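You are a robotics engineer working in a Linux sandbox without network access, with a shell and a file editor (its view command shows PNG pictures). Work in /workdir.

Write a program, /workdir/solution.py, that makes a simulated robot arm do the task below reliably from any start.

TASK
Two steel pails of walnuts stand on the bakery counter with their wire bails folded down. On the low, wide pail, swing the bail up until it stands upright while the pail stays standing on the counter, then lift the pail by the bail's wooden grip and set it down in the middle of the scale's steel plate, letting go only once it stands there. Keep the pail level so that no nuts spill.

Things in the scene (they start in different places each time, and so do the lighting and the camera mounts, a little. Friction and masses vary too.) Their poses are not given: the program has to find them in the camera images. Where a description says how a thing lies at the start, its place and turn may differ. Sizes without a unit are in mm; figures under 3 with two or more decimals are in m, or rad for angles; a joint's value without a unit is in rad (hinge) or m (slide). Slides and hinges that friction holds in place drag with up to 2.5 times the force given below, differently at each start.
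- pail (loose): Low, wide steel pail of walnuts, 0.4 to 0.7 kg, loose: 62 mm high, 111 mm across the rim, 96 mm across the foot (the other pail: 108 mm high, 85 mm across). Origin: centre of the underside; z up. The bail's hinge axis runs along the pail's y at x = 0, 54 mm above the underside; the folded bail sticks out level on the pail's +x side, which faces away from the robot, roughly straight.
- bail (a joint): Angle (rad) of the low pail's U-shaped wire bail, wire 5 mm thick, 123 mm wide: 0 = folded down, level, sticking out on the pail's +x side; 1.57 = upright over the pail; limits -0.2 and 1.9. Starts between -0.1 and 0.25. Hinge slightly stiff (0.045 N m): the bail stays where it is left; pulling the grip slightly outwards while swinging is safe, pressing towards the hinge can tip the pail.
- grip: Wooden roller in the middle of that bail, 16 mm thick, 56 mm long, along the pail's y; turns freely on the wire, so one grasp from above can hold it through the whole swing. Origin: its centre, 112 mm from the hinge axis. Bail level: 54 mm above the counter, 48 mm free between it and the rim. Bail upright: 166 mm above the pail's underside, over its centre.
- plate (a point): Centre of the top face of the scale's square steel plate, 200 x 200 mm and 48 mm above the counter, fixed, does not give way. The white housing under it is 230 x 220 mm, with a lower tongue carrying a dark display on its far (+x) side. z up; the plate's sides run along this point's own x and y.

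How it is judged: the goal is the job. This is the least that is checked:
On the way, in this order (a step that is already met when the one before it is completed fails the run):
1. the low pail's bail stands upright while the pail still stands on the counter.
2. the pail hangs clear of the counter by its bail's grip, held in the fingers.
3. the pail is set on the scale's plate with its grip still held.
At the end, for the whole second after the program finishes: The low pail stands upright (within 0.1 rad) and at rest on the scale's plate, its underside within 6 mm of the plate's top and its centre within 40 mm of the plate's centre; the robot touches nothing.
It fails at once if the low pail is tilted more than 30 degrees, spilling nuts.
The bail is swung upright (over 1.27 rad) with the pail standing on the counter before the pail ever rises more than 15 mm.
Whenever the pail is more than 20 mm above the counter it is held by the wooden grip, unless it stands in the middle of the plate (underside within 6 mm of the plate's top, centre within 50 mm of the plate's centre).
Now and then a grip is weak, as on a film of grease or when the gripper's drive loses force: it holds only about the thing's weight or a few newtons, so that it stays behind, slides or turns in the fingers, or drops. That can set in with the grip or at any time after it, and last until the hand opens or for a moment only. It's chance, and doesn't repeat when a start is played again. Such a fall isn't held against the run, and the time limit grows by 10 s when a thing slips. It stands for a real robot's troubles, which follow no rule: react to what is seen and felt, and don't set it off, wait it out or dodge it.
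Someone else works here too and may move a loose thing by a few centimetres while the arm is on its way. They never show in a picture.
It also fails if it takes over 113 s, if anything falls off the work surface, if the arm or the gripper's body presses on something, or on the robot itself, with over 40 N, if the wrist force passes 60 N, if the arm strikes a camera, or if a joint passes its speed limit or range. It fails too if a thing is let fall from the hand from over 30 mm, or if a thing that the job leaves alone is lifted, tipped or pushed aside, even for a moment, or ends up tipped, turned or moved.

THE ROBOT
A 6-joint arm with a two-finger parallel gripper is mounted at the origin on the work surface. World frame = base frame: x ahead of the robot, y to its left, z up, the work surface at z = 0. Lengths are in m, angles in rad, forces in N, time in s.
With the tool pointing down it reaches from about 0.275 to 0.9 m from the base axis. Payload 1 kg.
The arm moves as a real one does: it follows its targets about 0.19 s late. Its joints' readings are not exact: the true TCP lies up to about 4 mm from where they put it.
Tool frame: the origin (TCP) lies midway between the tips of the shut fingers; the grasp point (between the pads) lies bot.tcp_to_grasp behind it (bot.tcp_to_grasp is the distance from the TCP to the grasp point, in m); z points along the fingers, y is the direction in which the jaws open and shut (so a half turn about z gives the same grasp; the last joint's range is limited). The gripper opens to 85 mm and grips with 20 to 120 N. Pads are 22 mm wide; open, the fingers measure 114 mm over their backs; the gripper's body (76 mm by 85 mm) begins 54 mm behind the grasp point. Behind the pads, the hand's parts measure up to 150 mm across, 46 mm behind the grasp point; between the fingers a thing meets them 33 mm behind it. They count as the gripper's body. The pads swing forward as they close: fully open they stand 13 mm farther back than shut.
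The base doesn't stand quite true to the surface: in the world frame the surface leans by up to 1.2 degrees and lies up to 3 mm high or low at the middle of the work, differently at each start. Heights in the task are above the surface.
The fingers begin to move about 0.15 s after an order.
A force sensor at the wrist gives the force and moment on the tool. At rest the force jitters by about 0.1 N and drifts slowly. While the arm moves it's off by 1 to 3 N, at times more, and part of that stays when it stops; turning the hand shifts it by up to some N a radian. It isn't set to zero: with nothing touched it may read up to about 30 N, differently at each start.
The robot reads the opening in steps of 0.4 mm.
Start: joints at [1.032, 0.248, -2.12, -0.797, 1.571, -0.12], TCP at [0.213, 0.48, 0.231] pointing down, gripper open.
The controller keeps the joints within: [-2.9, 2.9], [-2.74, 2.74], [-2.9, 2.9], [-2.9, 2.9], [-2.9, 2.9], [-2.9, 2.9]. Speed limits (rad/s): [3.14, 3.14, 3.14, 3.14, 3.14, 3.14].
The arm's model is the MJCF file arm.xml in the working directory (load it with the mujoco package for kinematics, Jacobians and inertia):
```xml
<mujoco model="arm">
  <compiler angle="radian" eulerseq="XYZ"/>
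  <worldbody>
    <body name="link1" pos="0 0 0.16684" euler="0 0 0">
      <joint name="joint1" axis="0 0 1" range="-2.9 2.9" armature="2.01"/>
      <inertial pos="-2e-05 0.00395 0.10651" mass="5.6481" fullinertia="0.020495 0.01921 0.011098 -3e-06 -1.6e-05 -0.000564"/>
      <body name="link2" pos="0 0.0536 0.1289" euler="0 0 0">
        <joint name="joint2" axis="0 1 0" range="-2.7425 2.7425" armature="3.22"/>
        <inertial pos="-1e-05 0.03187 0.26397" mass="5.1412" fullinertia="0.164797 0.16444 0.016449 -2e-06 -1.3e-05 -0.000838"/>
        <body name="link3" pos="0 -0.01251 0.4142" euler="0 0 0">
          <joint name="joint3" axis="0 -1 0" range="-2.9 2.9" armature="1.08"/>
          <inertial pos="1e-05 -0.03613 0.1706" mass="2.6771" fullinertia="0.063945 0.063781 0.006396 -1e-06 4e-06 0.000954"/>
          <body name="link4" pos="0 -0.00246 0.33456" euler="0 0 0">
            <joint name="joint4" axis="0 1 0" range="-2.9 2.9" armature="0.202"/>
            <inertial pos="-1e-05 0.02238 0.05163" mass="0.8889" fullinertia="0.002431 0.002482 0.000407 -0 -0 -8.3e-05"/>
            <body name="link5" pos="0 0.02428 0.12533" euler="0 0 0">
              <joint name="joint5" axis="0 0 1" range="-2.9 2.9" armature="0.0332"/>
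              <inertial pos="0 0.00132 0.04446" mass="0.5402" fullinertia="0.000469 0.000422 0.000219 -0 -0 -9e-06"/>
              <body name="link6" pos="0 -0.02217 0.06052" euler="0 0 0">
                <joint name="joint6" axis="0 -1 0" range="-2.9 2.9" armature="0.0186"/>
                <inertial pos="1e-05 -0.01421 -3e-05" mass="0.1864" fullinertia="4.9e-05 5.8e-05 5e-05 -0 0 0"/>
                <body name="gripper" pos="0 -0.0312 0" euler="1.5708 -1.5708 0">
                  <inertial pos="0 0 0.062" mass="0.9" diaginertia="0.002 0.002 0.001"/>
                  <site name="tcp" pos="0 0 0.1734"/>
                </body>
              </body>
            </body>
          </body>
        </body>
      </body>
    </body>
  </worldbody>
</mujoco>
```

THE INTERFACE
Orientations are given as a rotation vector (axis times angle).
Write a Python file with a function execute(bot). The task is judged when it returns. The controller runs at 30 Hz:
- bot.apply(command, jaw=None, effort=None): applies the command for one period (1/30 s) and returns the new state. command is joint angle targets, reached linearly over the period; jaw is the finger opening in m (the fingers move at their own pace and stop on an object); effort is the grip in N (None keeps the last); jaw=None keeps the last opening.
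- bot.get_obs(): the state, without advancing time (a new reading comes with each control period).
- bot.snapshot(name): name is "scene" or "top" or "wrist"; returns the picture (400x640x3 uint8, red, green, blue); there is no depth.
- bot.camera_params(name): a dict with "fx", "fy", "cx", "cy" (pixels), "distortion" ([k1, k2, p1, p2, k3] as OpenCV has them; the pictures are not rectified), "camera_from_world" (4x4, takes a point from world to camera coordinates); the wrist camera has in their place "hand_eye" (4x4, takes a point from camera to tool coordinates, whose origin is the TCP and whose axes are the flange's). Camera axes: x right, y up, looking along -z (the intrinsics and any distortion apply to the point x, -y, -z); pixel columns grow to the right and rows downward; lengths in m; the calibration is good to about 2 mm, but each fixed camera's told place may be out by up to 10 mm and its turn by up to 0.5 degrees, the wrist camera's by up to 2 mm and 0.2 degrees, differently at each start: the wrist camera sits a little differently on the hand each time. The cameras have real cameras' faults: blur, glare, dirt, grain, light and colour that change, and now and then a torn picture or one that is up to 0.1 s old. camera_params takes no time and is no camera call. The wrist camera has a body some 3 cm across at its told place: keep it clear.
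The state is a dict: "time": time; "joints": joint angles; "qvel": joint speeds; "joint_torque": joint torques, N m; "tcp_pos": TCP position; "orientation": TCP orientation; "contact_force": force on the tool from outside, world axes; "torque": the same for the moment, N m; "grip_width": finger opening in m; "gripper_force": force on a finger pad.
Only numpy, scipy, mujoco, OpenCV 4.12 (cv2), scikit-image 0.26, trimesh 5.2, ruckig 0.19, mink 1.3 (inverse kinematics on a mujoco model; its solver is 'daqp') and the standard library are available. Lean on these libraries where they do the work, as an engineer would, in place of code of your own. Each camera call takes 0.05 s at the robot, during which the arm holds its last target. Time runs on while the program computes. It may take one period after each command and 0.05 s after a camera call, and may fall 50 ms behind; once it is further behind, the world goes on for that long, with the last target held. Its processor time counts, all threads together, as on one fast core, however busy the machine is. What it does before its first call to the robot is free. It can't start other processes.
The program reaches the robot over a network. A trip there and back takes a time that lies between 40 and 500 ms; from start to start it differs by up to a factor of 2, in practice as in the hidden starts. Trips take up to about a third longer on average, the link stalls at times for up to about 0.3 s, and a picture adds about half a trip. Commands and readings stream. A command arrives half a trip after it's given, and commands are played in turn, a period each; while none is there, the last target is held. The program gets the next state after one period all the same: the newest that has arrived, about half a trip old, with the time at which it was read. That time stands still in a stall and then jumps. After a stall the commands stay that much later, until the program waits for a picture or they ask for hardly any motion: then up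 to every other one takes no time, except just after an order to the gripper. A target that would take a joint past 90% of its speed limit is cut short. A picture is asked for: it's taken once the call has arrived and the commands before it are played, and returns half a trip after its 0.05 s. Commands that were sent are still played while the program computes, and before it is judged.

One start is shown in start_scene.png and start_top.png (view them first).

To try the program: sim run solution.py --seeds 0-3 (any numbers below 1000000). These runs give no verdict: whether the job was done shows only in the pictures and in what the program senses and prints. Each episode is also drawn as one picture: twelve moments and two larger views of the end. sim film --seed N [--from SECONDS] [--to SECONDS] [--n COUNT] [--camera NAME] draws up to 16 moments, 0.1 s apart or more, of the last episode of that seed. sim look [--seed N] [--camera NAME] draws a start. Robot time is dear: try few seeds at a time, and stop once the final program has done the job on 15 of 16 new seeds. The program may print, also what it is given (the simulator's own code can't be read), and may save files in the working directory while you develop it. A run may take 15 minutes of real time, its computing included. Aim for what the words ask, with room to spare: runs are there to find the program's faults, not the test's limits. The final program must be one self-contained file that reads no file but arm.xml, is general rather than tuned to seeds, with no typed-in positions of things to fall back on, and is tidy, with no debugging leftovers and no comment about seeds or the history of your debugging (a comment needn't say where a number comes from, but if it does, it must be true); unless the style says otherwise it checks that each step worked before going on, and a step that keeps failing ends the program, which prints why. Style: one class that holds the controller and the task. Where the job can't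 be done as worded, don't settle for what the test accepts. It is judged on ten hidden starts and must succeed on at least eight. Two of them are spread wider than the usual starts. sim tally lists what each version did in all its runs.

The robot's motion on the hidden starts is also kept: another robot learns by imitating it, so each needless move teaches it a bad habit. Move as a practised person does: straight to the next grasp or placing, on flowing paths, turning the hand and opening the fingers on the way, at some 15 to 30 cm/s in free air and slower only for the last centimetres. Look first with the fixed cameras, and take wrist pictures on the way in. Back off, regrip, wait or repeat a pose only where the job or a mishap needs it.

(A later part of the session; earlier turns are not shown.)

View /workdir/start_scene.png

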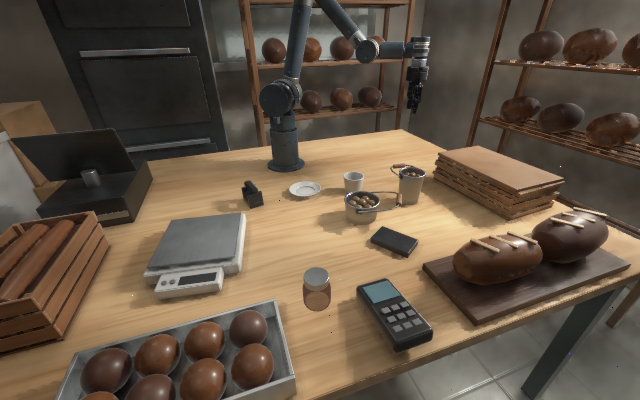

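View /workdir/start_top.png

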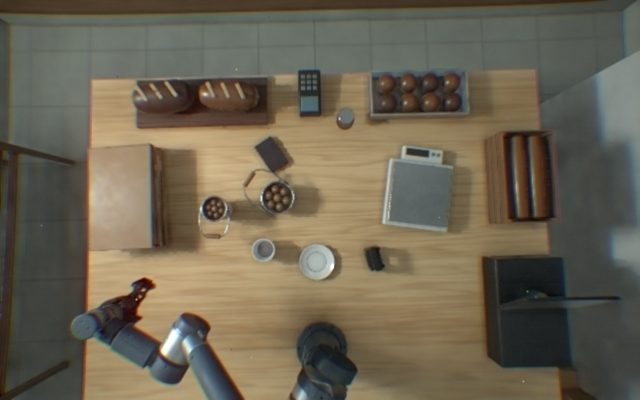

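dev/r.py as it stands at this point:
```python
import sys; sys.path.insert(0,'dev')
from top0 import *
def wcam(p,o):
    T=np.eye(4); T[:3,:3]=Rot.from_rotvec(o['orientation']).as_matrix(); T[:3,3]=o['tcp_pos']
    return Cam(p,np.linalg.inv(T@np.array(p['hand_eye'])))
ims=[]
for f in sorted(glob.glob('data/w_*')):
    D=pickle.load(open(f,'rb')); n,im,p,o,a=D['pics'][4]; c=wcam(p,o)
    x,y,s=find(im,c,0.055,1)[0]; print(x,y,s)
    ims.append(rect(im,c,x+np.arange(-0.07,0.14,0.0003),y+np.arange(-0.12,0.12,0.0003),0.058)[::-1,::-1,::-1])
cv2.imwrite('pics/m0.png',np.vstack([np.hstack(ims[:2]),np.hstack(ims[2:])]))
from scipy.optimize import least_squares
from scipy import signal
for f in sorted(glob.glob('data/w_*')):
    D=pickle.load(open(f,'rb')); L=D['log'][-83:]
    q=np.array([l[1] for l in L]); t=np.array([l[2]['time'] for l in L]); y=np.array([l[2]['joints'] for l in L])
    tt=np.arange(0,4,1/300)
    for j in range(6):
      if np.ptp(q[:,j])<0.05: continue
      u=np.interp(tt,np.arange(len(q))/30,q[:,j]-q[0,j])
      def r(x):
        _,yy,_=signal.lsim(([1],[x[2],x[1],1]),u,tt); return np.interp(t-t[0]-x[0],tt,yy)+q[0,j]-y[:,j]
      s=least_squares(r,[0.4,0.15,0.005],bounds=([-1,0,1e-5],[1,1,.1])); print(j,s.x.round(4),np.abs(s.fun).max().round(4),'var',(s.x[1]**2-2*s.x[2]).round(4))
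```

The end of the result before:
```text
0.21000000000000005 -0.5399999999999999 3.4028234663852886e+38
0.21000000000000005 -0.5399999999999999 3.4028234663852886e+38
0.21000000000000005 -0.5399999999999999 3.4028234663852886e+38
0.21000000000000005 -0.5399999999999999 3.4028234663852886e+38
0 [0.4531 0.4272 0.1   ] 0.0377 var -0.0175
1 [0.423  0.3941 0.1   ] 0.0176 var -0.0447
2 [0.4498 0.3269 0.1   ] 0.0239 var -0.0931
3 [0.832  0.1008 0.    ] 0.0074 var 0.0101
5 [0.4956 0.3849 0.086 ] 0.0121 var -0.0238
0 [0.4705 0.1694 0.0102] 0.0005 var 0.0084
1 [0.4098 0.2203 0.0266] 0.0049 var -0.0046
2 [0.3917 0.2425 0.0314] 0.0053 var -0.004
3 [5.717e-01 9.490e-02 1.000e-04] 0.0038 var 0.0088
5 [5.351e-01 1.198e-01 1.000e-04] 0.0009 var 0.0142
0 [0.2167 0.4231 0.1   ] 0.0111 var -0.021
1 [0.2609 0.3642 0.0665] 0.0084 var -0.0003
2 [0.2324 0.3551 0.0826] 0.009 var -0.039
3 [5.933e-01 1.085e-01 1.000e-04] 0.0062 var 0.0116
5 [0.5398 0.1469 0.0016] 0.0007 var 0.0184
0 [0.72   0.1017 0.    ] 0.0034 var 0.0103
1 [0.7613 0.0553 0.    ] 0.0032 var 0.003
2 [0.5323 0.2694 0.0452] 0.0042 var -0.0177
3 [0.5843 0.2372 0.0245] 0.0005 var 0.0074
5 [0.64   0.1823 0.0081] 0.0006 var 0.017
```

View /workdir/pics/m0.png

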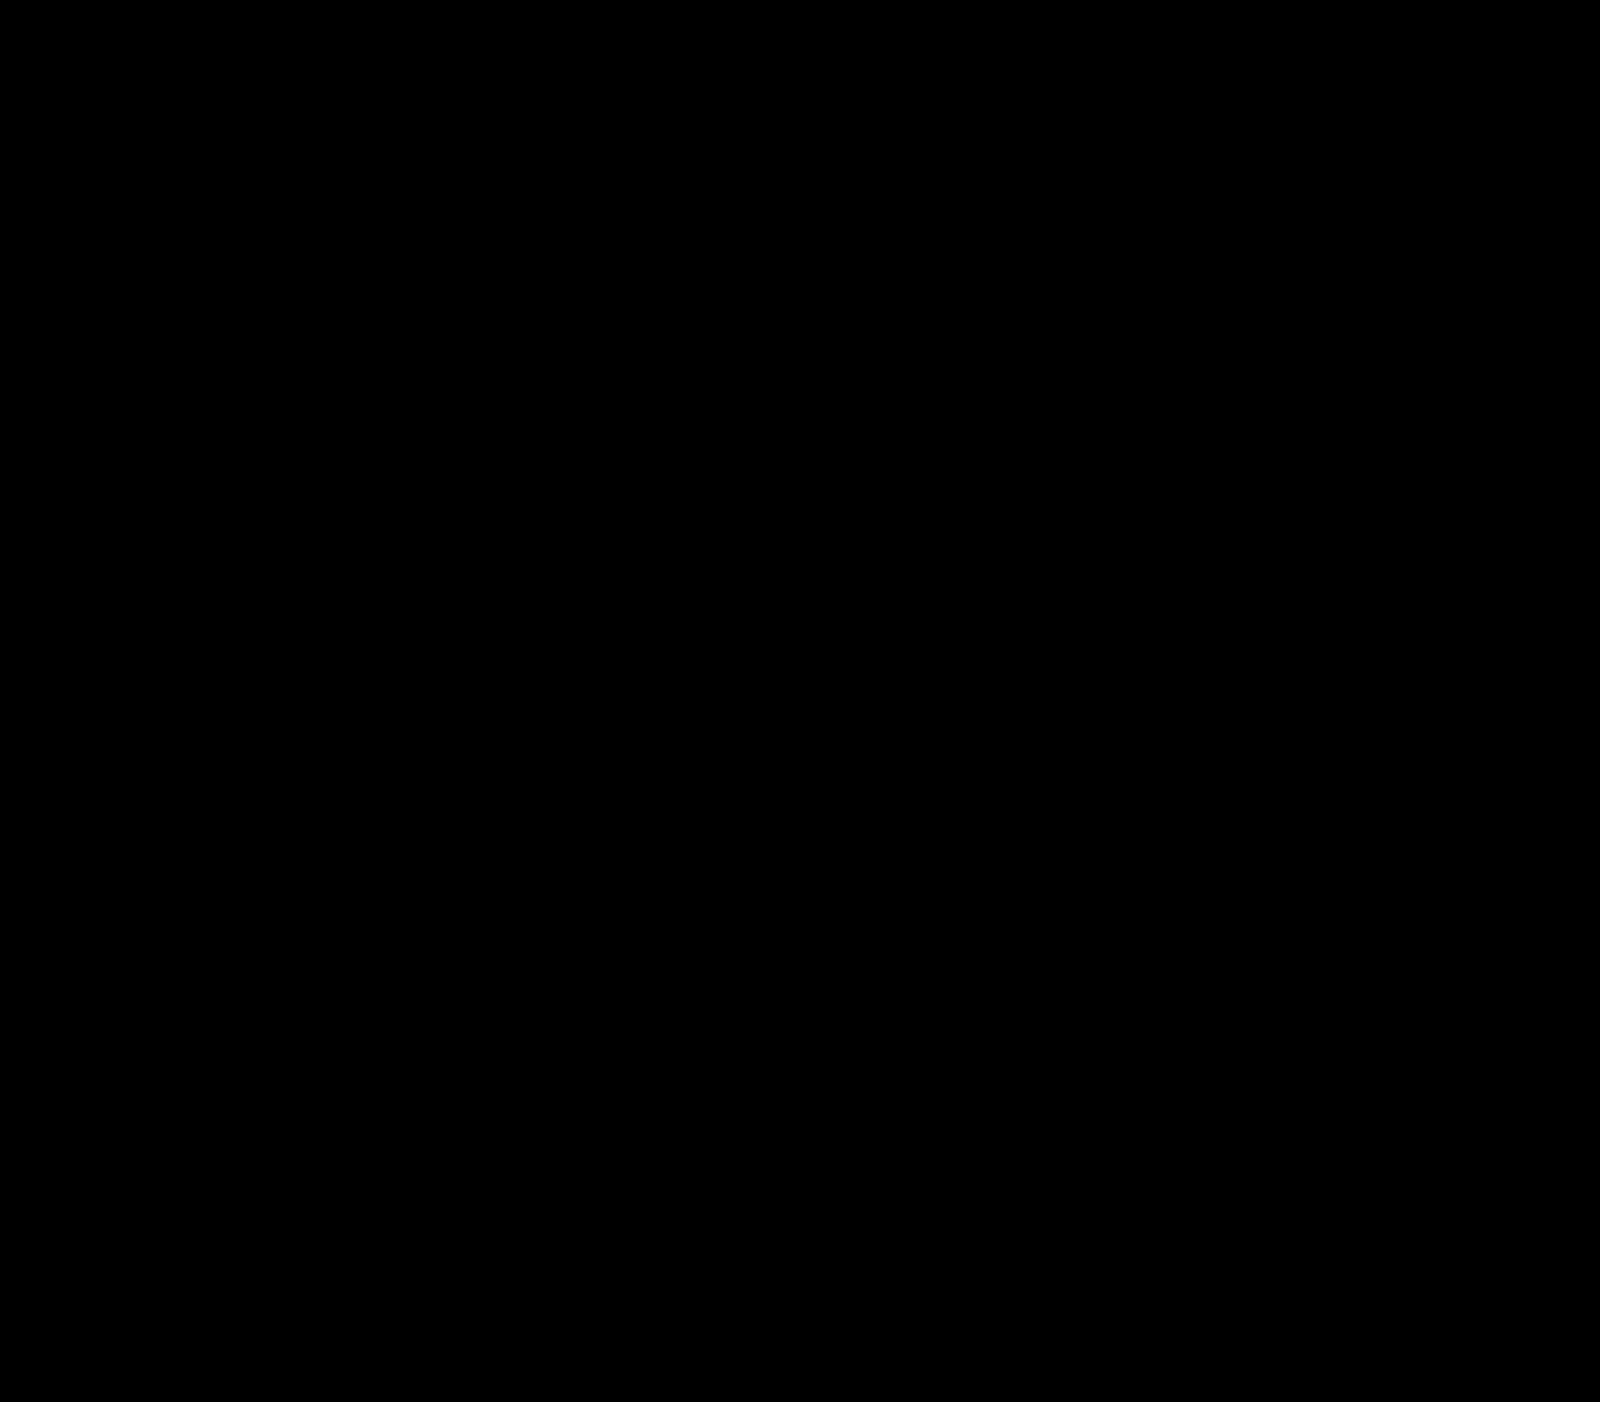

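```bash
cd /workdir; sed -i 's/g=np.log(rect(img,cam,xs,ys,z).astype(.f4.).mean(2)+10)/&; g+=np.random.randn(*g.shape).astype("f4")*.02/' dev/top0.py; sed -i '/^from scipy.optimize/,$d' dev/r.py; python dev/r.py
```

View /workdir/pics/m0.png

```text
0.3630000000000002 0.3870000000000009 0.6473700404167175
0.4920000000000003 0.22800000000000076 0.6944702863693237
0.4920000000000003 0.21300000000000074 0.5674899816513062
0.5160000000000003 -0.01799999999999946 0.6383965611457825
```

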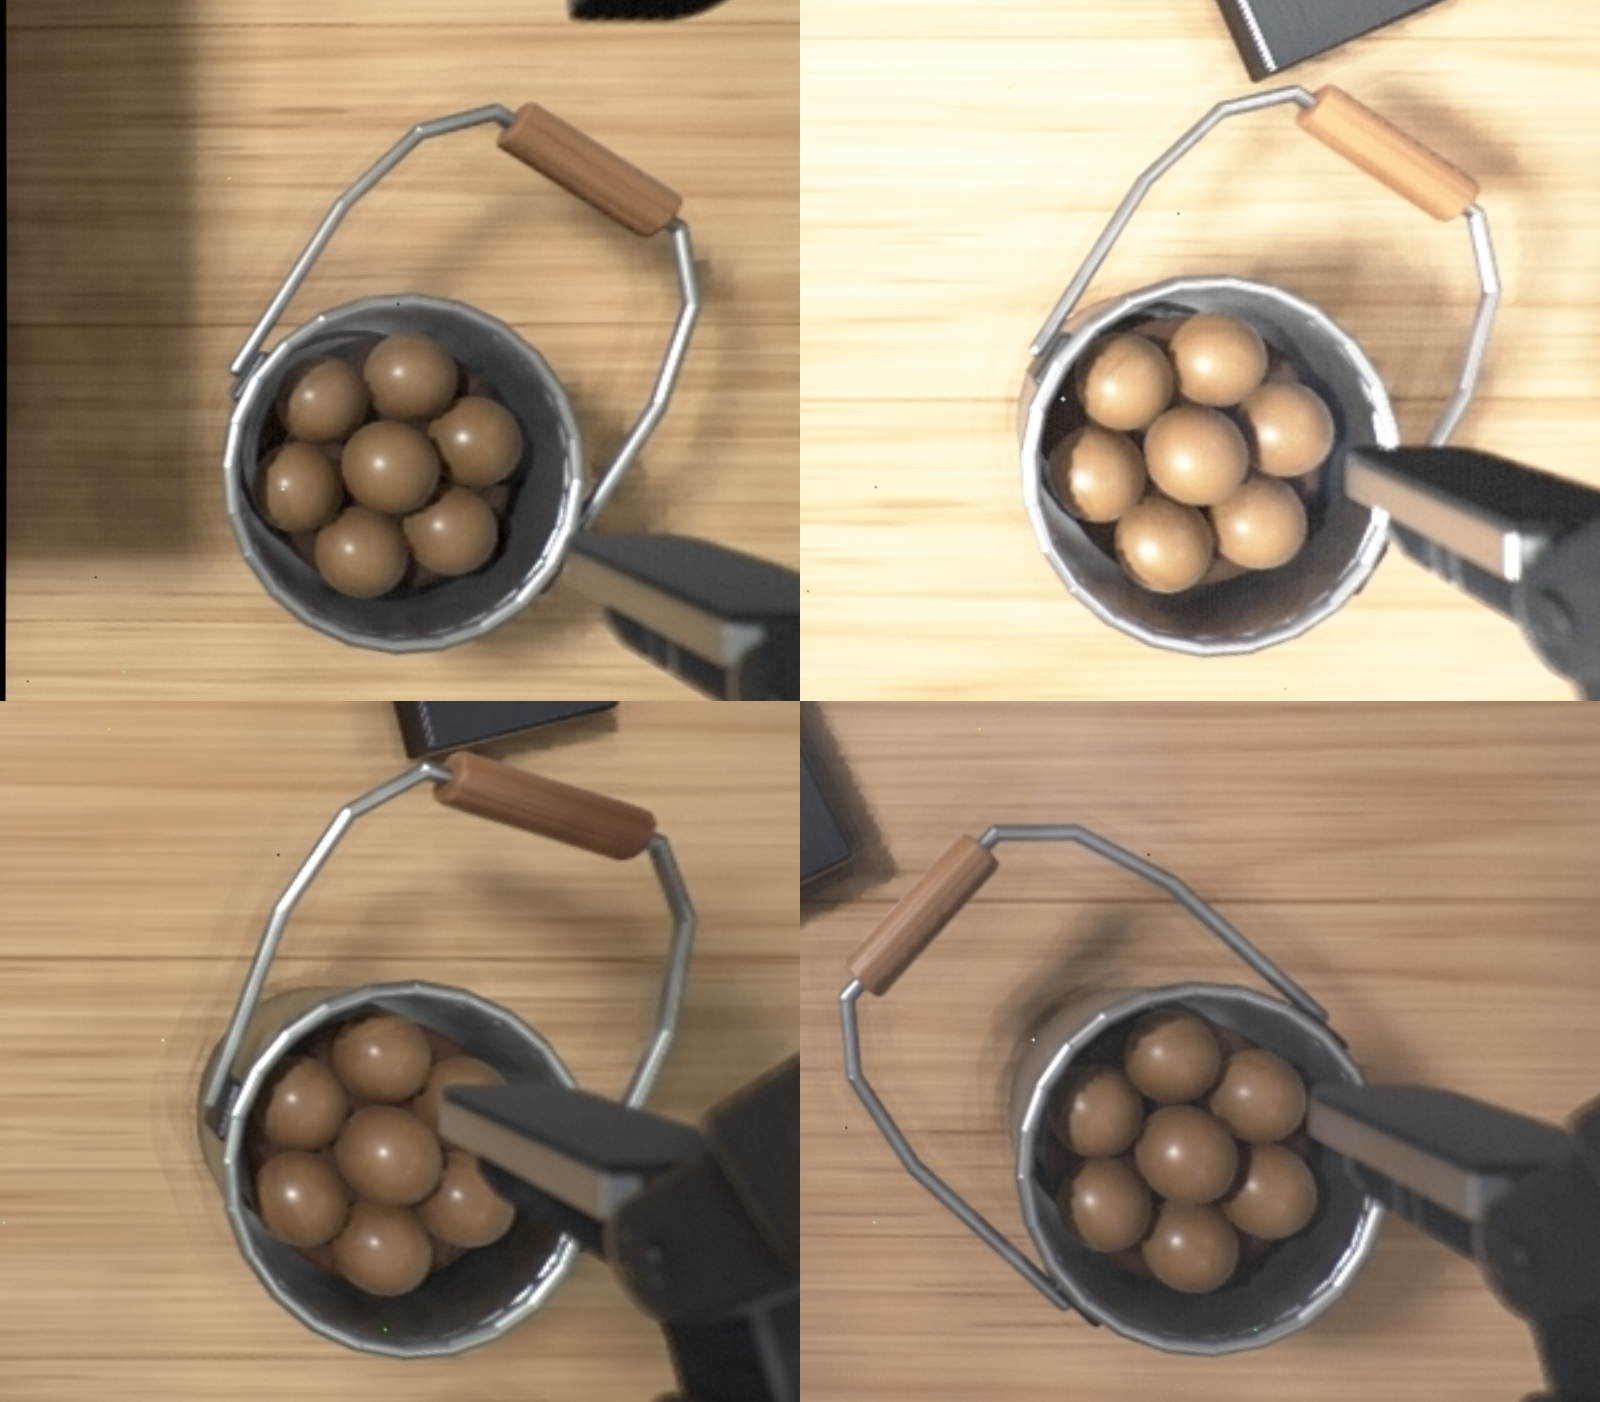

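```bash
cd /workdir; cat > dev/vis.py <<'E'
from types import SimpleNamespace

import cv2
import mink
import mujoco
import numpy as np
from scipy.optimize import least_squares
from scipy.spatial.transform import Rotation

cv2.setNumThreads(1)

# The things (m). A pail's state is [x, y, z of its underside, yaw, lean x, lean y, bail angle],
# the plate's is [x, y, z of its top, yaw, lean x, lean y].
HINGE_HEIGHT, BAIL_LENGTH, UPRIGHT = 0.054, 0.112, np.pi / 2
RIM_HEIGHT, RIM_RADIUS, RIM_TUBE = 0.061, 0.0535, 0.002
WIRE_RADIUS, GRIP_RADIUS, GRIP_HALF_LENGTH = 0.0025, 0.008, 0.028
WIRE_CORNERS = np.array([[0.0, 0.0615], [0.060, 0.059], [0.092, 0.052], [0.112, 0.035]])
NUT_HEIGHT, NUT_RADIUS, NUT_RING = 0.052, 0.0135, 0.029
TALL_HEIGHT, TALL_SCALE = 0.108, 85 / 111
PLATE_HEIGHT, PLATE_HALF = 0.048, 0.100
HOUSING_HALF = np.array([0.115, 0.110])
FINGER_ROW = 268  # the fingers fill the wrist picture from this row down


# ---------------------------------------------------------------- pictures

def make_view(image, params, camera_from_world, last_row):
    """An undistorted picture with its projection matrix and colour gradients."""
    lens = np.array([[params["fx"], 0, params["cx"]], [0, params["fy"], params["cy"]], [0, 0, 1]])
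    image = cv2.undistort(image, lens, np.asarray(params["distortion"], float))
    mix = np.array([[1 / 3, 1 / 3, 1 / 3], [-1, 0, 1], [0.6, -1.2, 0.6]], np.float32)
    colour = cv2.transform(np.log(image.astype(np.float32) + 15), mix)  # light, blue, purple
    smooth = cv2.GaussianBlur(colour, (0, 0), 0.6)
    return SimpleNamespace(
        colour=colour, focal=params["fx"], last_row=last_row,
        matrix=lens @ np.diag([1.0, -1, -1]) @ np.asarray(camera_from_world)[:3],
        slopes=[cv2.Sobel(smooth, cv2.CV_32F, *d, scale=1 / 8) for d in ((1, 0), (0, 1))])


def project(view, points):
    """Pixels and depths of world points."""
    h = points @ view.matrix[:, :3].T + view.matrix[:, 3]
    return h[..., :2] / h[..., 2:], h[..., 2]


def plan_view(view, corner, shape, cell, height):
    """The picture laid onto a level plane: rows along x and columns along y from corner."""
    grid = np.array([[0, cell, corner[0]], [cell, 0, corner[1]], [0, 0, height], [0, 0, 1]])
    return cv2.warpPerspective(view.colour, view.matrix @ grid, (int(shape[1]), int(shape[0])),
                               flags=cv2.INTER_LINEAR | cv2.WARP_INVERSE_MAP,
                               borderMode=cv2.BORDER_REPLICATE)


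def outline_pixels(view, outline):
    """Pixels, unit normals and half widths in the picture of an outline's tubes and edges."""
    points, tangents, radii = outline
    pixels, depth = project(view, points)
    along = project(view, points + 1e-3 * tangents)[0] - pixels
    normals = along[..., ::-1] * [1, -1] / (np.linalg.norm(along, axis=-1, keepdims=True) + 1e-9)
    # Away from the picture's middle a tube is drawn wider.
    off_axis = np.sum((pixels - [320, 200]) * normals, -1) / view.focal
    return pixels, normals, radii * view.focal / depth * np.hypot(1, off_axis)


def edge_strength(view, pixels, normals, half_widths):
    """How clearly, from 0 to 1, both flanks of a tube show (an edge is a tube of no width)."""
    strength = 1.0
    for side in (-1, 1):
        at = (pixels + side * half_widths[..., None] * normals).astype(np.float32)
        du, dv = (cv2.remap(s, at.reshape(-1, at.shape[-2], 2), None, cv2.INTER_LINEAR)
                  .reshape(*at.shape[:-1], 3) for s in view.slopes)
        slope = np.linalg.norm(du * normals[..., :1] + dv * normals[..., 1:], axis=-1)
        strength = strength * slope / (slope + 0.08)
    return np.sqrt(strength)


def best_state(view, model, states):
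    """The state, of many, whose outline lies best on the picture's edges."""
    pixels, normals, widths = outline_pixels(view, model(states))
    widths = np.where(widths > 0, np.maximum(widths, 1.1), 0)
    return states[np.argmax(edge_strength(view, pixels, normals, widths).mean(-1))]


def fit_outline(view, model, state, prior, spread, reaches):
    """Pull a model onto the edges found within each reach (pixels) of its outline.

    Returns the state and, for each outline point, whether it is in view and whether it
    lies on an edge.
    """
    for reach in reaches:
        pixels, normals, widths = outline_pixels(view, model(state))
        shown = np.all((pixels > 6) & (pixels < [634, view.last_row]), axis=-1)
        steps = np.arange(-reach, reach + 0.1, 0.25)
        along = normals[:, ::-1] * [1, -1]
        strength = np.mean([edge_strength(view, pixels + steps[:, None, None] * normals + k * along,
                                          normals, widths) for k in (-1.5, 1.5)], axis=0)
        found = pixels + steps[strength.argmax(0), None] * normals
        weights = shown * np.minimum(strength.max(0) / 0.4, 1)

        def misses(s):
            return np.sum((project(view, model(s)[0])[0] - found) * normals, -1)

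        state = least_squares(lambda s: np.r_[weights * misses(s), 0.5 * (s - prior) / spread],
                              state, loss="cauchy", f_scale=max(0.5, reach / 6), x_scale="jac",
                              max_nfev=6).x
    return state, shown, shown & (np.abs(misses(state)) < 1) & (weights > 0.4)


# ---------------------------------------------------------------- models

def place(states, points, tangents):
    """Points and tangents of a thing's own frame in the world."""
    turn = Rotation.from_euler("zxy", states[..., 3:6]).as_matrix().swapaxes(-1, -2)
    return points @ turn + states[..., None, :3], tangents @ turn


def line_samples(start, end, count):
    start, end = np.asarray(start, float), np.asarray(end, float)
    shares = (np.arange(count)[:, None] + 0.5) / count
    direction = (end - start) / np.linalg.norm(end - start)
    return np.hstack([start + shares * (end - start), np.tile(direction, (count, 1))])


def rim_samples(count):
    angles = 2 * np.pi * np.arange(count) / count
    c, s, zero = np.cos(angles), np.sin(angles), np.zeros(count)
    return np.c_[RIM_RADIUS * c, RIM_RADIUS * s, zero + RIM_HEIGHT, -s, c, zero, zero + RIM_TUBE]


def bail_samples():
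    """Rows of [out, across, tangent out, tangent across, radius] in the bail's plane."""
    corners = np.vstack([0.7 * WIRE_CORNERS[0] + 0.3 * WIRE_CORNERS[1], WIRE_CORNERS[1:]])
    leg = np.vstack([line_samples(a, b, n) for a, b, n in zip(corners, corners[1:], (8, 7, 6))])
    wire = np.vstack([leg, leg * [1, -1, 1, -1]])
    grip = line_samples([BAIL_LENGTH, -0.024], [BAIL_LENGTH, 0.024], 16)
    return np.vstack([np.c_[wire, np.full(len(wire), WIRE_RADIUS)],
                      np.c_[grip, np.full(len(grip), GRIP_RADIUS)]])


RIM, BAIL = rim_samples(60), bail_samples()
SQUARE = PLATE_HALF * np.array([[1, 1, 0], [-1, 1, 0], [-1, -1, 0], [1, -1, 0]])
PLATE_EDGES = np.vstack([line_samples(a, b, 20) for a, b in zip(SQUARE, np.roll(SQUARE, 1, 0))])


def rim_outline(states):
    return *place(states, RIM[:, :3], RIM[:, 3:6]), RIM[:, 6]


def bail_outline(states):
    angle = states[..., 6, None, None]
    out = np.cos(angle) * [1, 0, 0] + np.sin(angle) * [0, 0, 1]
    points = BAIL[:, :1] * out + BAIL[:, 1:2] * [0, 1, 0] + [0, 0, HINGE_HEIGHT]
    return *place(states, points, BAIL[:, 2:3] * out + BAIL[:, 3:4] * [0, 1, 0]), BAIL[:, 4]


def pail_outline(state):
    return [np.concatenate(pair) for pair in zip(rim_outline(state), bail_outline(state))]


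def plate_outline(states):
    return *place(states, PLATE_EDGES[:, :3], PLATE_EDGES[:, 3:]), np.zeros(len(PLATE_EDGES))


def grip_centre(pail):
    own = [[BAIL_LENGTH * np.cos(pail[6]), 0, HINGE_HEIGHT + BAIL_LENGTH * np.sin(pail[6])]]
    return place(pail, np.array(own), np.zeros(3))[0][0]


def varied(state, **ranges):
    """All states that differ from one by the given offsets."""
    index = dict(x=0, y=1, z=2, yaw=3, bail=6)
    offsets = np.stack(np.meshgrid(*ranges.values()), -1).reshape(-1, len(ranges))
    states = np.tile(state, (len(offsets), 1))
    states[:, [index[name] for name in ranges]] += offsets
    return states


# ---------------------------------------------------------------- finding things

def find_nuts(view, corner, size, height, scale=1.0):
    """Place and correlation of the best match to a pail seen from above: nuts within a rim."""
    cell = 0.003
    light = plan_view(view, corner, np.divide(size, cell), cell, height)[..., 0]
    half = int(0.056 * scale / cell)
    x, y = np.mgrid[-half:half + 1, -half:half + 1] * cell / scale
    disc = (np.hypot(x, y) < 0.056).astype(np.float32)
    area, match = disc.sum(), []
    for turn in np.arange(6) * np.pi / 18:
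        pattern = 1.0 * (np.hypot(x, y) > 0.051)
        for nut in [0, *NUT_RING * np.exp(1j * (turn + np.arange(6) * np.pi / 3))]:
            dome = 1 - (np.abs(x + 1j * y - nut) / NUT_RADIUS) ** 2
            pattern = np.maximum(pattern, np.sqrt(np.maximum(dome, 0)))
        pattern = cv2.GaussianBlur(pattern.astype(np.float32), (0, 0), 0.8)
        pattern = disc * (pattern - (pattern * disc).sum() / area)
        match.append(cv2.filter2D(light, -1, pattern / np.linalg.norm(pattern)))
    power = cv2.filter2D(light ** 2, -1, disc) - cv2.filter2D(light, -1, disc) ** 2 / area
    match = np.max(match, 0) / np.sqrt(np.maximum(power, 0) + area * 0.02 ** 2)
    peak = np.unravel_index(match.argmax(), match.shape)
    return corner + cell * np.array(peak), float(match.max())
E
cat > dev/cal.py <<'E'
import sys,pickle,glob,time; sys.path.insert(0,'dev')
import vis
from vis import *
np.set_printoptions(precision=4,suppress=True,linewidth=200)
def wview(im,p,o,last=FINGER_ROW):
    T=np.eye(4); T[:3,:3]=Rotation.from_rotvec(o['orientation']).as_matrix(); T[:3,3]=o['tcp_pos']
    v=make_view(im,p,np.linalg.inv(T@np.array(p['hand_eye'])),last); v.im=im; v.p=p; return v
def draw(v,out,good=None,k=2):
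    p=v.p; K=np.array([[p["fx"], 0, p["cx"]], [0, p["fy"], p["cy"]], [0, 0, 1]])
    im=cv2.resize(cv2.undistort(v.im,K,p['distortion'])[...,::-1],None,fx=k,fy=k,interpolation=cv2.INTER_CUBIC)
    px,n,w=outline_pixels(v,out)
    for i in range(len(px)):
        for s in(-1,1):
            cv2.circle(im,tuple(np.round(((px[i]+s*w[i]*n[i]+.5)*k-.5)*16).astype(int).tolist()),16,(0,255,0) if good is None or good[i] else (0,0,255),-1,cv2.LINE_AA,4)
    return im
SP=np.array([1,1,1,1,.01,.01,1.])
def locate(v,c):
    xy,s=find_nuts(v,np.array(c)-.13,(.26,.26),NUT_HEIGHT)
    st=np.r_[xy,0,0,0,0,0.07]
    st=best_state(v,rim_outline,varied(st,x=np.arange(-8,9,2)*1e-3,y=np.arange(-8,9,2)*1e-3,z=np.arange(-12,13,6)*1e-3))
    st,_,_=fit_outline(v,rim_outline,st,st,SP,(4,2))
    st=best_state(v,bail_outline,varied(st,yaw=np.arange(-1.3,1.3,.02),bail=np.arange(-.2,.21,.1)))
    pr=st.copy(); pr[4:6]=0
    return fit_outline(v,pail_outline,st,pr,SP,(6,3,2))+(s,)
if __name__=='__main__':
  ims=[];sets=[]
  for f in sorted(glob.glob('data/w_*')):
    D=pickle.load(open(f,'rb')); c=[float(x) for x in f[7:-4].split('_')]; S=[]
    for i in (3,4,5):
        n,im,p,o,a=D['pics'][i]; t=time.process_time(); v=wview(im,p,o,394)
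        st,sh,g,s=locate(v,c); print(st,sh.mean().round(2),g.mean().round(2),round(s,2),round(time.process_time()-t,3)); S.append((v,st))
        if i==4: ims.append(draw(v,pail_outline(st),g)[40:700,250:1050])
    sets.append(S[1:] if '0.546' in f else S); print()
  cv2.imwrite('pics/m0.png',np.vstack([np.hstack(ims[:2]),np.hstack(ims[2:])]))
E
python dev/cal.py
```

View /workdir/pics/m0.png

```text
[ 0.3618  0.3821 -0.0109 -0.5689 -0.0036 -0.0277 -0.0043] 1.0 0.82 0.7 0.056
[ 0.36    0.3854 -0.0097 -0.5687  0.0294  0.0019  0.0379] 1.0 0.74 0.67 0.05
[ 0.3604  0.3863 -0.0087 -0.5548  0.0395 -0.0199  0.0271] 1.0 0.78 0.65 0.05

[ 0.4917  0.2292  0.0045 -0.5941  0.0462  0.0304 -0.0408] 1.0 0.86 0.69 0.052
[ 0.4923  0.229   0.0032 -0.5776  0.0394  0.0316 -0.0316] 1.0 0.8 0.69 0.051
[ 0.4934  0.2298  0.0044 -0.568   0.0426  0.0028 -0.0474] 1.0 0.77 0.64 0.054

[ 0.4936  0.2135 -0.0001 -0.2925  0.0435 -0.006   0.1673] 1.0 0.88 0.71 0.05
[ 0.4931  0.2131  0.0019 -0.2999  0.0192 -0.0001  0.1384] 1.0 0.79 0.57 0.055
[ 0.4949  0.2143  0.002  -0.2942  0.0254 -0.0238  0.1331] 1.0 0.75 0.54 0.064

[ 0.5346 -0.0045 -0.0025  0.8302  0.0573 -0.0011 -0.0434] 1.0 0.9 0.73 0.059
[ 0.5163 -0.0157 -0.002   0.8282  0.0438  0.0014 -0.0515] 1.0 0.76 0.64 0.059
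[ 0.5159 -0.0158 -0.0012  0.8304  0.0286 -0.0083 -0.0477] 1.0 0.77 0.61 0.064
```

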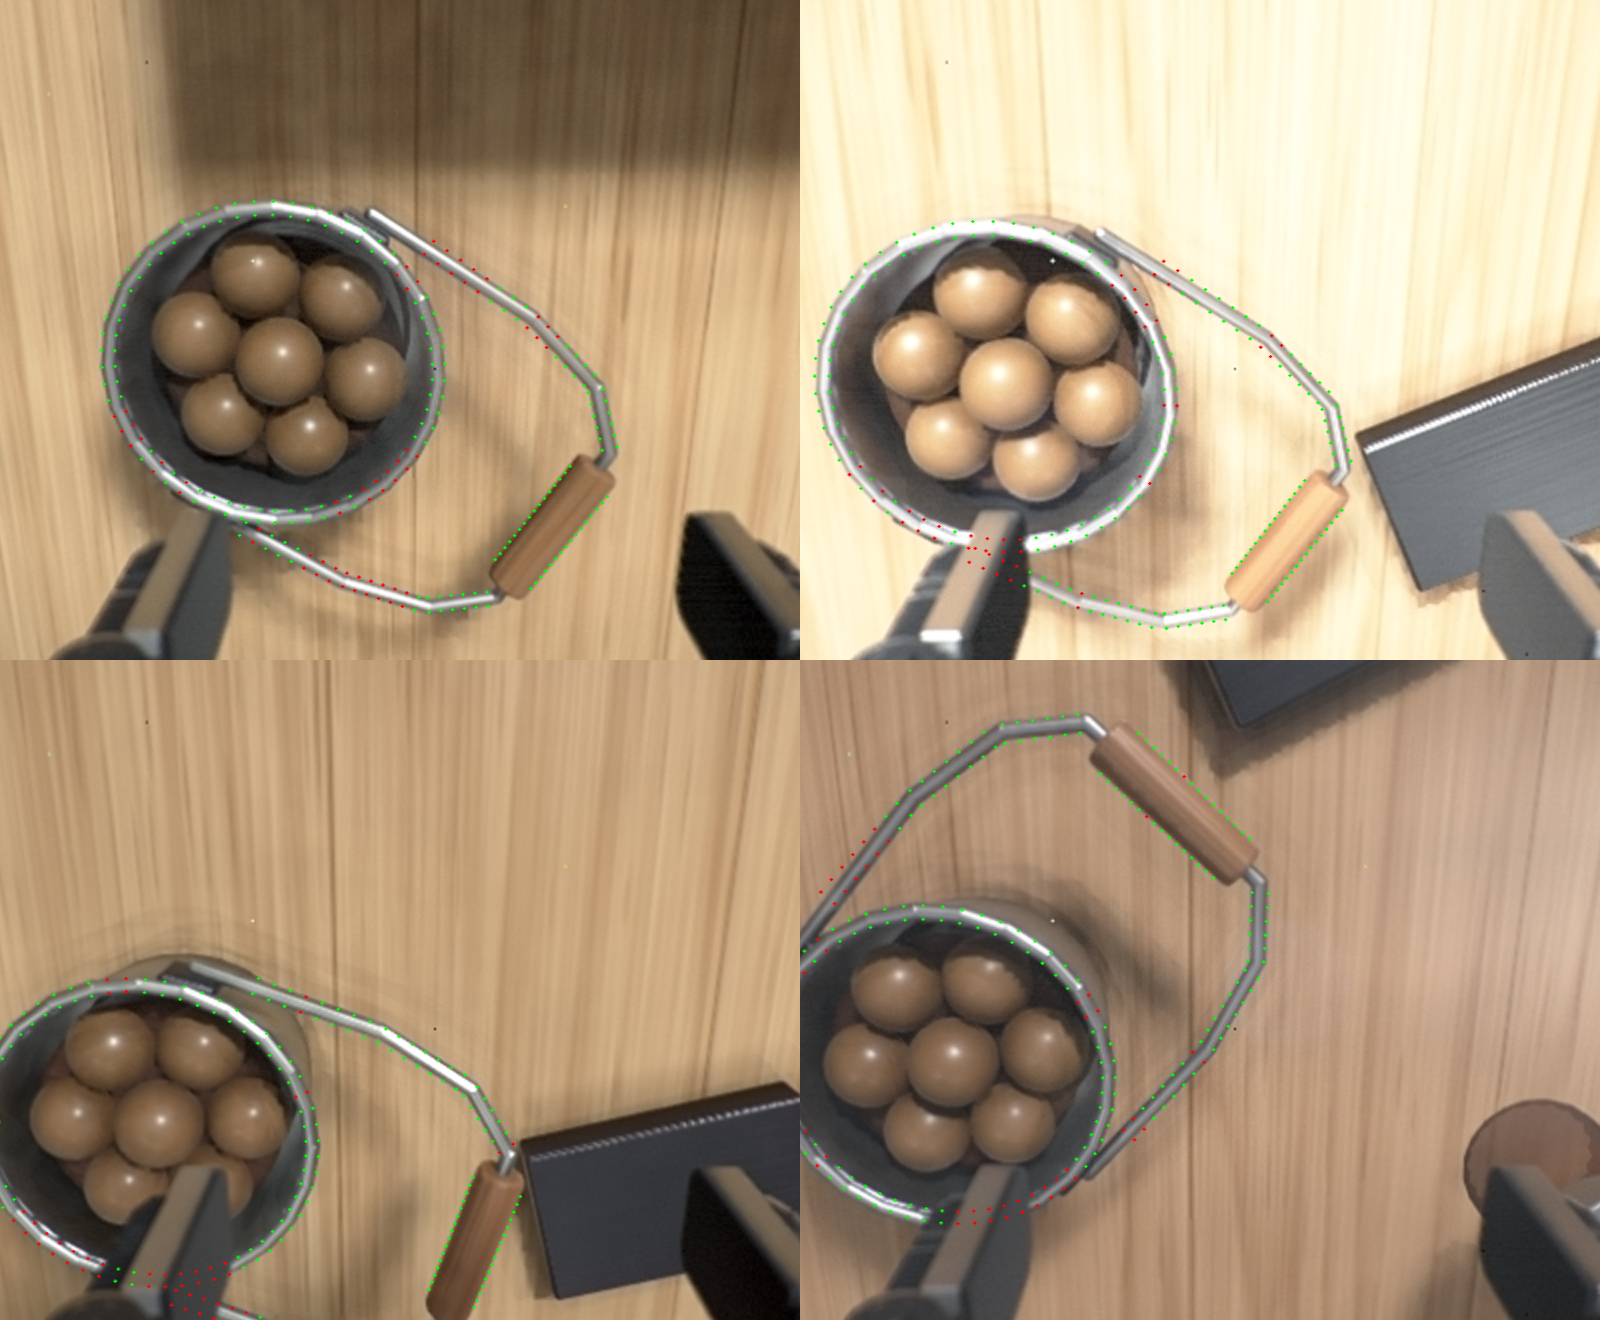

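```bash
cd /workdir; cat > dev/cal2.py <<'E'
from cal import *
sets=[]
for f in sorted(glob.glob('data/w_*')):
    D=pickle.load(open(f,'rb')); c=[float(x) for x in f[7:-4].split('_')]; S=[]
    for i in ((4,5) if '0.546' in f else (3,4,5)):
        n,im,p,o,a=D['pics'][i]; v=wview(im,p,o,394); S.append(v)
    sets.append((S,locate(S[-2],c)[0]))
def shape(h,tube=0.0022,wr=0.0025):
    vis.RIM_RADIUS,vis.RIM_HEIGHT=h[0],h[1]; vis.RIM_TUBE=tube; vis.WIRE_RADIUS=wr
    vis.WIRE_CORNERS=np.array([[0,h[2]],[h[3],h[4]],[h[5],h[6]],[.112,h[7]]])
    vis.RIM=rim_samples(240); vis.BAIL=bail_samples()
def meas(v,st,reach):
    pixels,normals,widths=outline_pixels(v,pail_outline(st)); steps=np.arange(-reach,reach+.1,.1); along=normals[:,::-1]*[1,-1]
    S=np.mean([edge_strength(v,pixels+steps[:,None,None]*normals+k*along,normals,widths) for k in(-1.5,1.5)],0)
    return pixels+steps[S.argmax(0),None]*normals,normals,np.minimum(S.max(0)/.4,1),S.max(0)
h=np.array([.0535,.061,.0615,.06,.059,.092,.052,.035]); X=np.array([s[1] for s in sets]); X[:,4:6]=0
for reach in (4,3,2,2,2):
    shape(h); M=[[meas(v,x,reach) for v in S] for (S,_),x in zip(sets,X)]
    def res(z,split=False):
        shape(z[:8]); XX=z[8:].reshape(-1,7); r=[]
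        for (S,_),x,m in zip(sets,XX,M):
            P=pail_outline(x)[0]
            for v,(f,n,w,_) in zip(S,m): r.append(w*np.sum((project(v,P)[0]-f)*n,-1))
        if split: return np.array(r)
        return np.r_[np.concatenate(r),XX[:,4:6].ravel()/.01,(z[3]-.06)*100]
    s=least_squares(res,np.r_[h,X.ravel()],loss='cauchy',f_scale=.6,x_scale='jac',max_nfev=15); h=s.x[:8]; X=s.x[8:].reshape(-1,7)
    print(h*1e3,np.median(abs(s.fun)))
print(X)
r=res(s.x,True); m=np.median(r,0); F=np.fft.rfft(m[:240])/120
print([(k,abs(F[k]).round(2),np.angle(F[k]).round(2)) for k in np.argsort(-abs(F))[:5]]); print(m[240:].round(1))
for t in (.0016,.0018,.002,.0022,.0024,.0026,.0028):
    shape(h,t,t); A=np.array([meas(v,x,1.5)[3] for (S,_),x in zip(sets,X) for v in S]); print(t,A[:,:240].mean().round(3),A[:,240:282].mean().round(3))
E
python dev/cal2.py
```

```text
[53.3192 61.5372 59.839  62.8654 59.5585 93.5228 51.9606 35.0303] 0.5545115089715216
[53.3917 61.701  59.7749 62.2283 59.7526 93.9399 51.6054 34.948 ] 0.5674829474543398
[53.3815 61.762  59.8782 62.1945 59.7203 93.9121 51.6011 34.9788] 0.5281264100775717
[53.3833 61.8393 59.9181 62.1809 59.7838 93.8623 51.6987 35.0473] 0.521409650886721
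[53.3924 61.8099 59.9031 62.1632 59.789  93.9592 51.6704 35.0295] 0.5122634014327583
[[ 0.3619  0.3857 -0.0094 -0.5833  0.0331 -0.0326  0.0087]
 [ 0.4932  0.2283  0.002  -0.5782  0.0317  0.0061 -0.0463]
 [ 0.4943  0.2143  0.0008 -0.3087  0.0359 -0.0171  0.1381]
 [ 0.5165 -0.0163 -0.0021  0.8314  0.026  -0.0102 -0.0429]]
[(np.int64(3), np.float64(0.2), np.float64(-0.53)), (np.int64(9), np.float64(0.15), np.float64(-1.96)), (np.int64(8), np.float64(0.12), np.float64(1.25)), (np.int64(25), np.float64(0.12), np.float64(-1.49)), (np.int64(24), np.float64(0.1), np.float64(0.63))]
[ 0.3  0.3  0.1  0.   0.4 -0.2 -0.1 -0.1  0.2  0.2  0.1 -0.   0.2 -0.   0.1  0.1 -0.2 -0.  -0.1 -0.   0.3  0.4  0.2  0.2 -0.  -0.2  0.1 -0.2 -0.1  0.1  0.  -0.2  0.5  0.3  0.4 -0.6 -0.1  0.3  0.2
 -0.   0.2 -0.1  0.2  0.1  0.1  0.1  0.   0.  -0.  -0.1 -0.1 -0.  -0.1 -0.2 -0.3 -0.4 -0.4 -0.3]
0.0016 0.643 0.591
0.0018 0.644 0.586
0.002 0.643 0.575
0.0022 0.639 0.567
0.0024 0.627 0.563
0.0026 0.611 0.556
0.0028 0.593 0.541
```

```bash
cd /workdir; cat > dev/z.py <<'E'
from cal import *
ims=[]
for f in sorted(glob.glob('data/w_*'))[::3]:
    D=pickle.load(open(f,'rb')); c=[float(x) for x in f[7:-4].split('_')]
    n,im,p,o,a=D['pics'][4]; v=wview(im,p,o,394); st=locate(v,c)[0]
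    u=project(v,pail_outline(st)[0])[0].min(0).astype(int)-10
    C=v.colour[u[1]:u[1]+250,u[0]:u[0]+270]
    ims.append(np.hstack([cv2.resize(cv2.normalize(C[...,k],None,0,255,cv2.NORM_MINMAX).astype('u1'),None,fx=2.4,fy=2.4,interpolation=cv2.INTER_CUBIC) for k in range(3)])); print(np.ptp(C,axis=(0,1)))
cv2.imwrite('pics/m0.png',np.vstack(ims))
E
python dev/z.py
```

View /workdir/pics/m0.png

```text
[2.7664 1.0622 0.3162]
[1.8194 1.038  0.1917]
```

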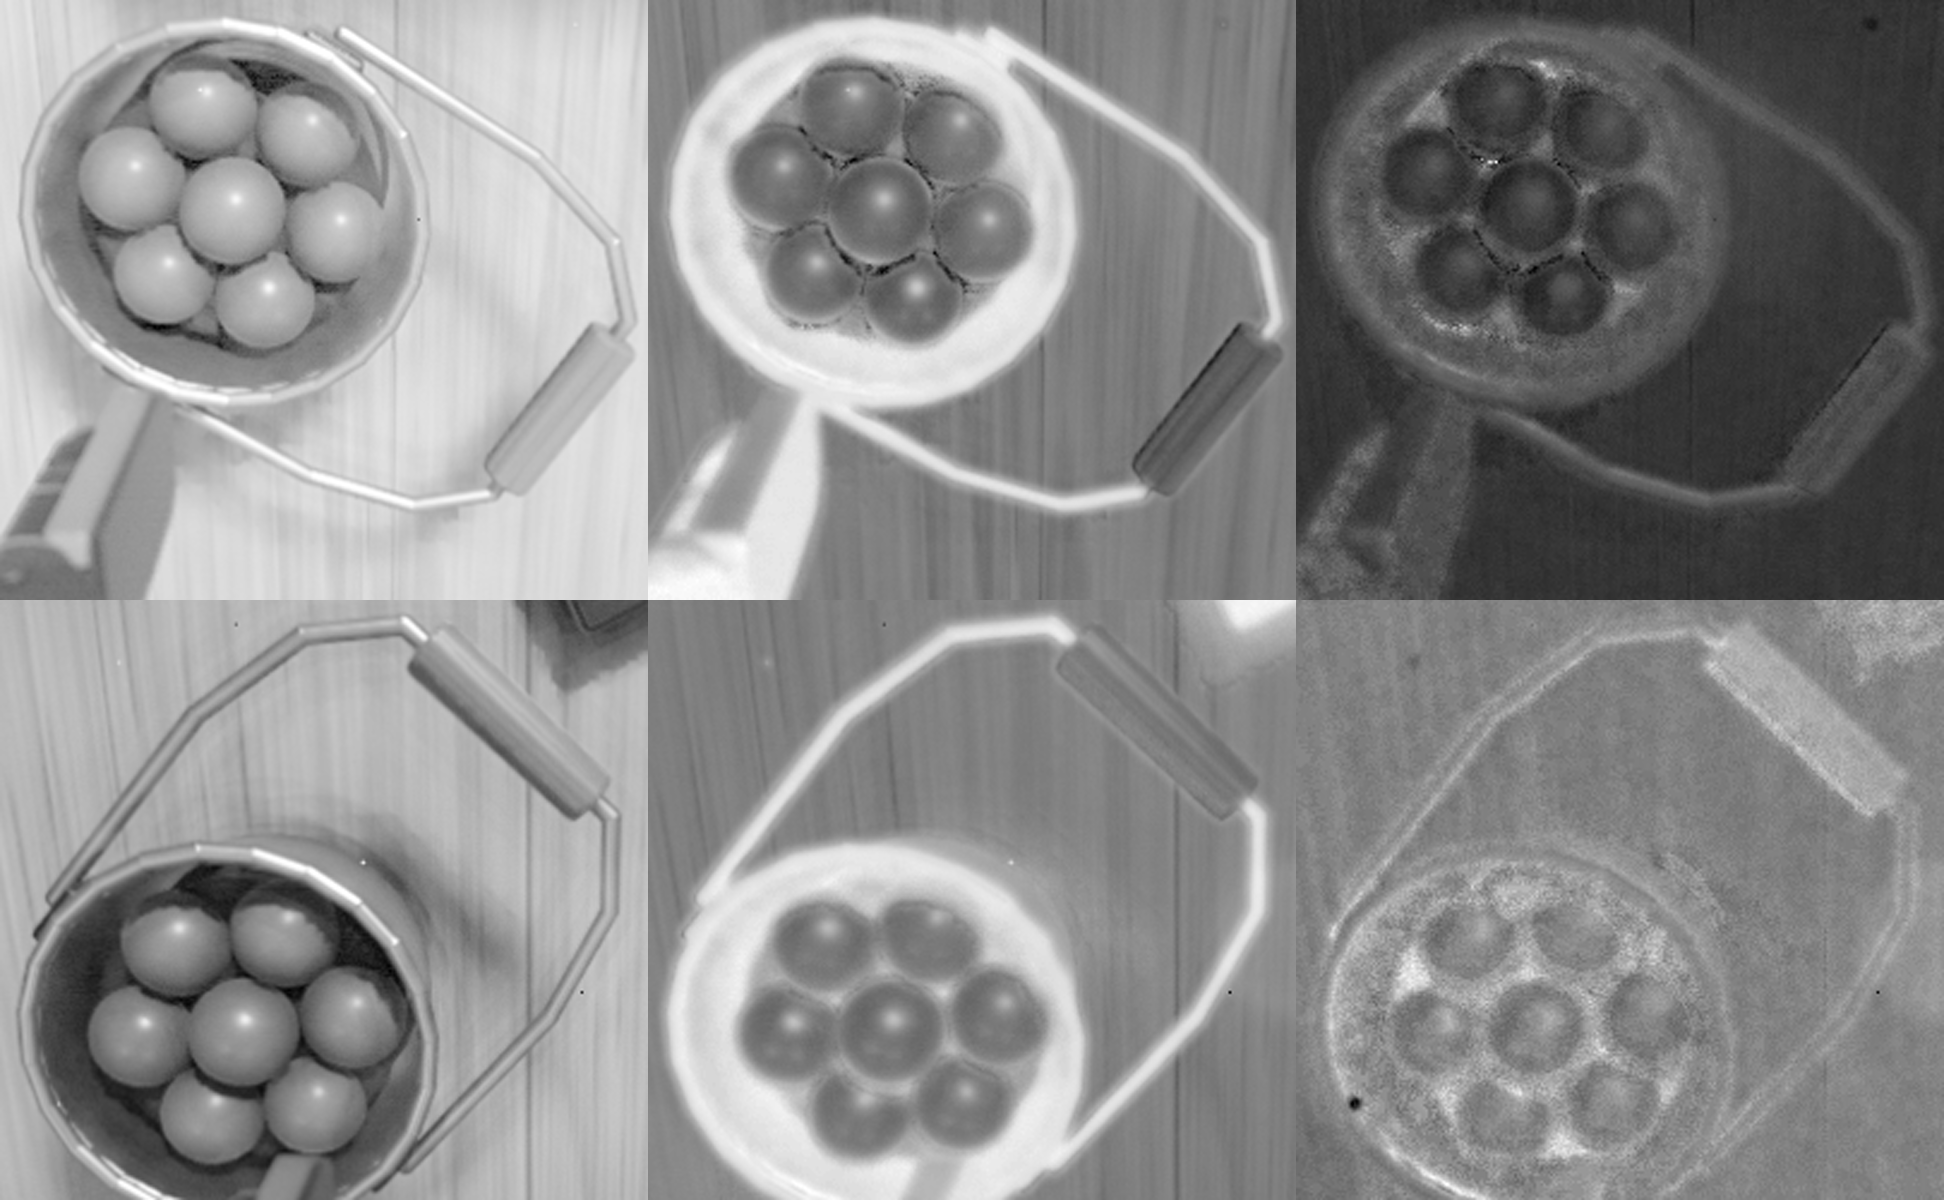

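```bash
cd /workdir; python - <<'E'
s=open('dev/vis.py').read()
a=s.index('def edge_strength'); b=s.index('def best_state')
s=s[:a]+'''def edge_strength(view, pixels, normals, half_widths, steel):
    """How clearly both flanks of a tube show (an edge is a tube of no width).

    Steel is bluer than wood, and that step, unlike its brightness, is free of highlights.
    """
    strength = 0.0
    for side in (-1, 1):
        at = (pixels + side * half_widths[..., None] * normals).astype(np.float32)
        du, dv = (cv2.remap(s, at.reshape(-1, at.shape[-2], 2), None, cv2.INTER_LINEAR)
                  .reshape(*at.shape[:-1], 3) for s in view.slopes)
        inward = -side * (du * normals[..., :1] + dv * normals[..., 1:])
        slope = np.where(steel, LW * np.abs(inward[..., 0]) + np.maximum(inward[..., 1], 0),
                         np.linalg.norm(inward, axis=-1))
        strength = strength + 0.5 * slope / (slope + 0.15)
    return strength


'''+s[b:]
s=s.replace("FINGER_ROW = 268","import os; LW=float(os.environ.get('LW',.2))\nFINGER_ROW = 268")
s=s.replace("np.hypot(1, off_axis)","np.hypot(1, off_axis)\n    return pixels, normals, widths, radii == np.clip(radii, 0.001, WIRE_RADIUS)").replace("    return pixels, normals, radii * view","    widths = radii * view")
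s=s.replace("pixels, normals, widths = outline","pixels, normals, widths, steel = outline").replace("normals, widths).mean","normals, widths, steel).mean").replace("normals, widths) for k","normals, widths, steel) for k")
s=s.replace("strength.max(0) / 0.4","strength.max(0) / 0.25")
open('dev/vis.py','w').write(s)
s=open('dev/cal.py').read().replace("px,n,w=","px,n,w,_=");open('dev/cal.py','w').write(s)
s=open('dev/cal2.py').read().replace("pixels,normals,widths=","pixels,normals,widths,steel=").replace("normals,widths) for","normals,widths,steel) for").replace("/.4,1","/.25,1").replace("vis.WIRE_RADIUS=wr","vis.WIRE_RADIUS=max(wr,tube)");open('dev/cal2.py','w').write(s)
E
for l in 0 0.2; do LW=$l python dev/cal2.py | tail -n +5; done
```

```text
[52.2838 61.3688 59.2497 62.7238 58.4736 94.4267 50.3849 34.0482] 0.39012214931335043
[[ 0.3605  0.3831 -0.0082 -0.5519 -0.0172 -0.0058 -0.0048]
 [ 0.495   0.2277  0.0057 -0.5979  0.0024 -0.0078 -0.1123]
 [ 0.4921  0.2118  0.0007 -0.2994 -0.0011  0.0175  0.1718]
 [ 0.5159 -0.0182 -0.0001  0.8482 -0.0148  0.0174  0.0287]]
[(np.int64(24), np.float64(0.16), np.float64(0.38)), (np.int64(5), np.float64(0.1), np.float64(2.03)), (np.int64(2), np.float64(0.08), np.float64(2.09)), (np.int64(7), np.float64(0.07), np.float64(-1.35)), (np.int64(8), np.float64(0.06), np.float64(0.11))]
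[ 0.3  0.3 -0.2  0.1  0.2 -0.  -0.1  0.1 -0.3 -0.3 -0.2  0.1  0.   0.   0.1  0.6 -0.4 -0.1 -0.2  0.   0.2 -0.   0.1  0.1  0.2  0.  -0.  -0.  -0.1 -0.2  0.   0.  -0.2 -0.1  0.1  0.2 -0.2  0.2 -0.2
 -0.1  0.1  0.3 -0.5 -0.4 -0.3 -0.3 -0.1 -0.1 -0.1  0.1  0.2  0.3  0.1  0.2  0.1  0.4  0.4  0.4]
0.0016 0.173 0.295
0.0018 0.181 0.297
0.002 0.187 0.293
0.0022 0.191 0.285
0.0024 0.193 0.276
0.0026 0.194 0.267
0.0028 0.195 0.257
[52.722  61.2162 59.4361 61.8232 58.957  94.3815 50.7343 34.2924] 0.4945137561879964
[[ 0.3615  0.3845 -0.0085 -0.5731  0.0078 -0.0234 -0.0076]
 [ 0.4941  0.2278  0.0038 -0.5814  0.0112 -0.0047 -0.0809]
 [ 0.4929  0.2127  0.0004 -0.3017  0.017   0.0072  0.1613]
 [ 0.5166 -0.017  -0.0007  0.8398  0.009   0.0013 -0.0065]]
[(np.int64(28), np.float64(0.14), np.float64(-0.73)), (np.int64(3), np.float64(0.13), np.float64(0.09)), (np.int64(25), np.float64(0.1), np.float64(-1.82)), (np.int64(29), np.float64(0.08), np.float64(0.88)), (np.int64(9), np.float64(0.07), np.float64(-2.77))]
[ 0.3  0.2  0.5 -0.1 -0.2 -0.1 -0.  -0.1 -0.2 -0.2 -0.2  0.1 -0.1  0.1  0.1  0.3  0.2  0.2 -0.4 -0.6  0.5 -0.   0.4  0.2 -0.1 -0.2 -0.1 -0.  -0.1 -0.1  0.  -0.3  0.1  0.1  0.4 -0.3 -0.1  0.2  0.2
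  0.2  0.4 -0.1 -0.  -0.1 -0.1 -0.2  0.1  0.  -0.  -0.1  0.1  0.  -0.  -0.1  0.1  0.   0.  -0. ]
0.0016 0.286 0.349
0.0018 0.29 0.346
0.002 0.293 0.339
0.0022 0.295 0.333
0.0024 0.294 0.324
0.0026 0.289 0.313
0.0028 0.281 0.299
```

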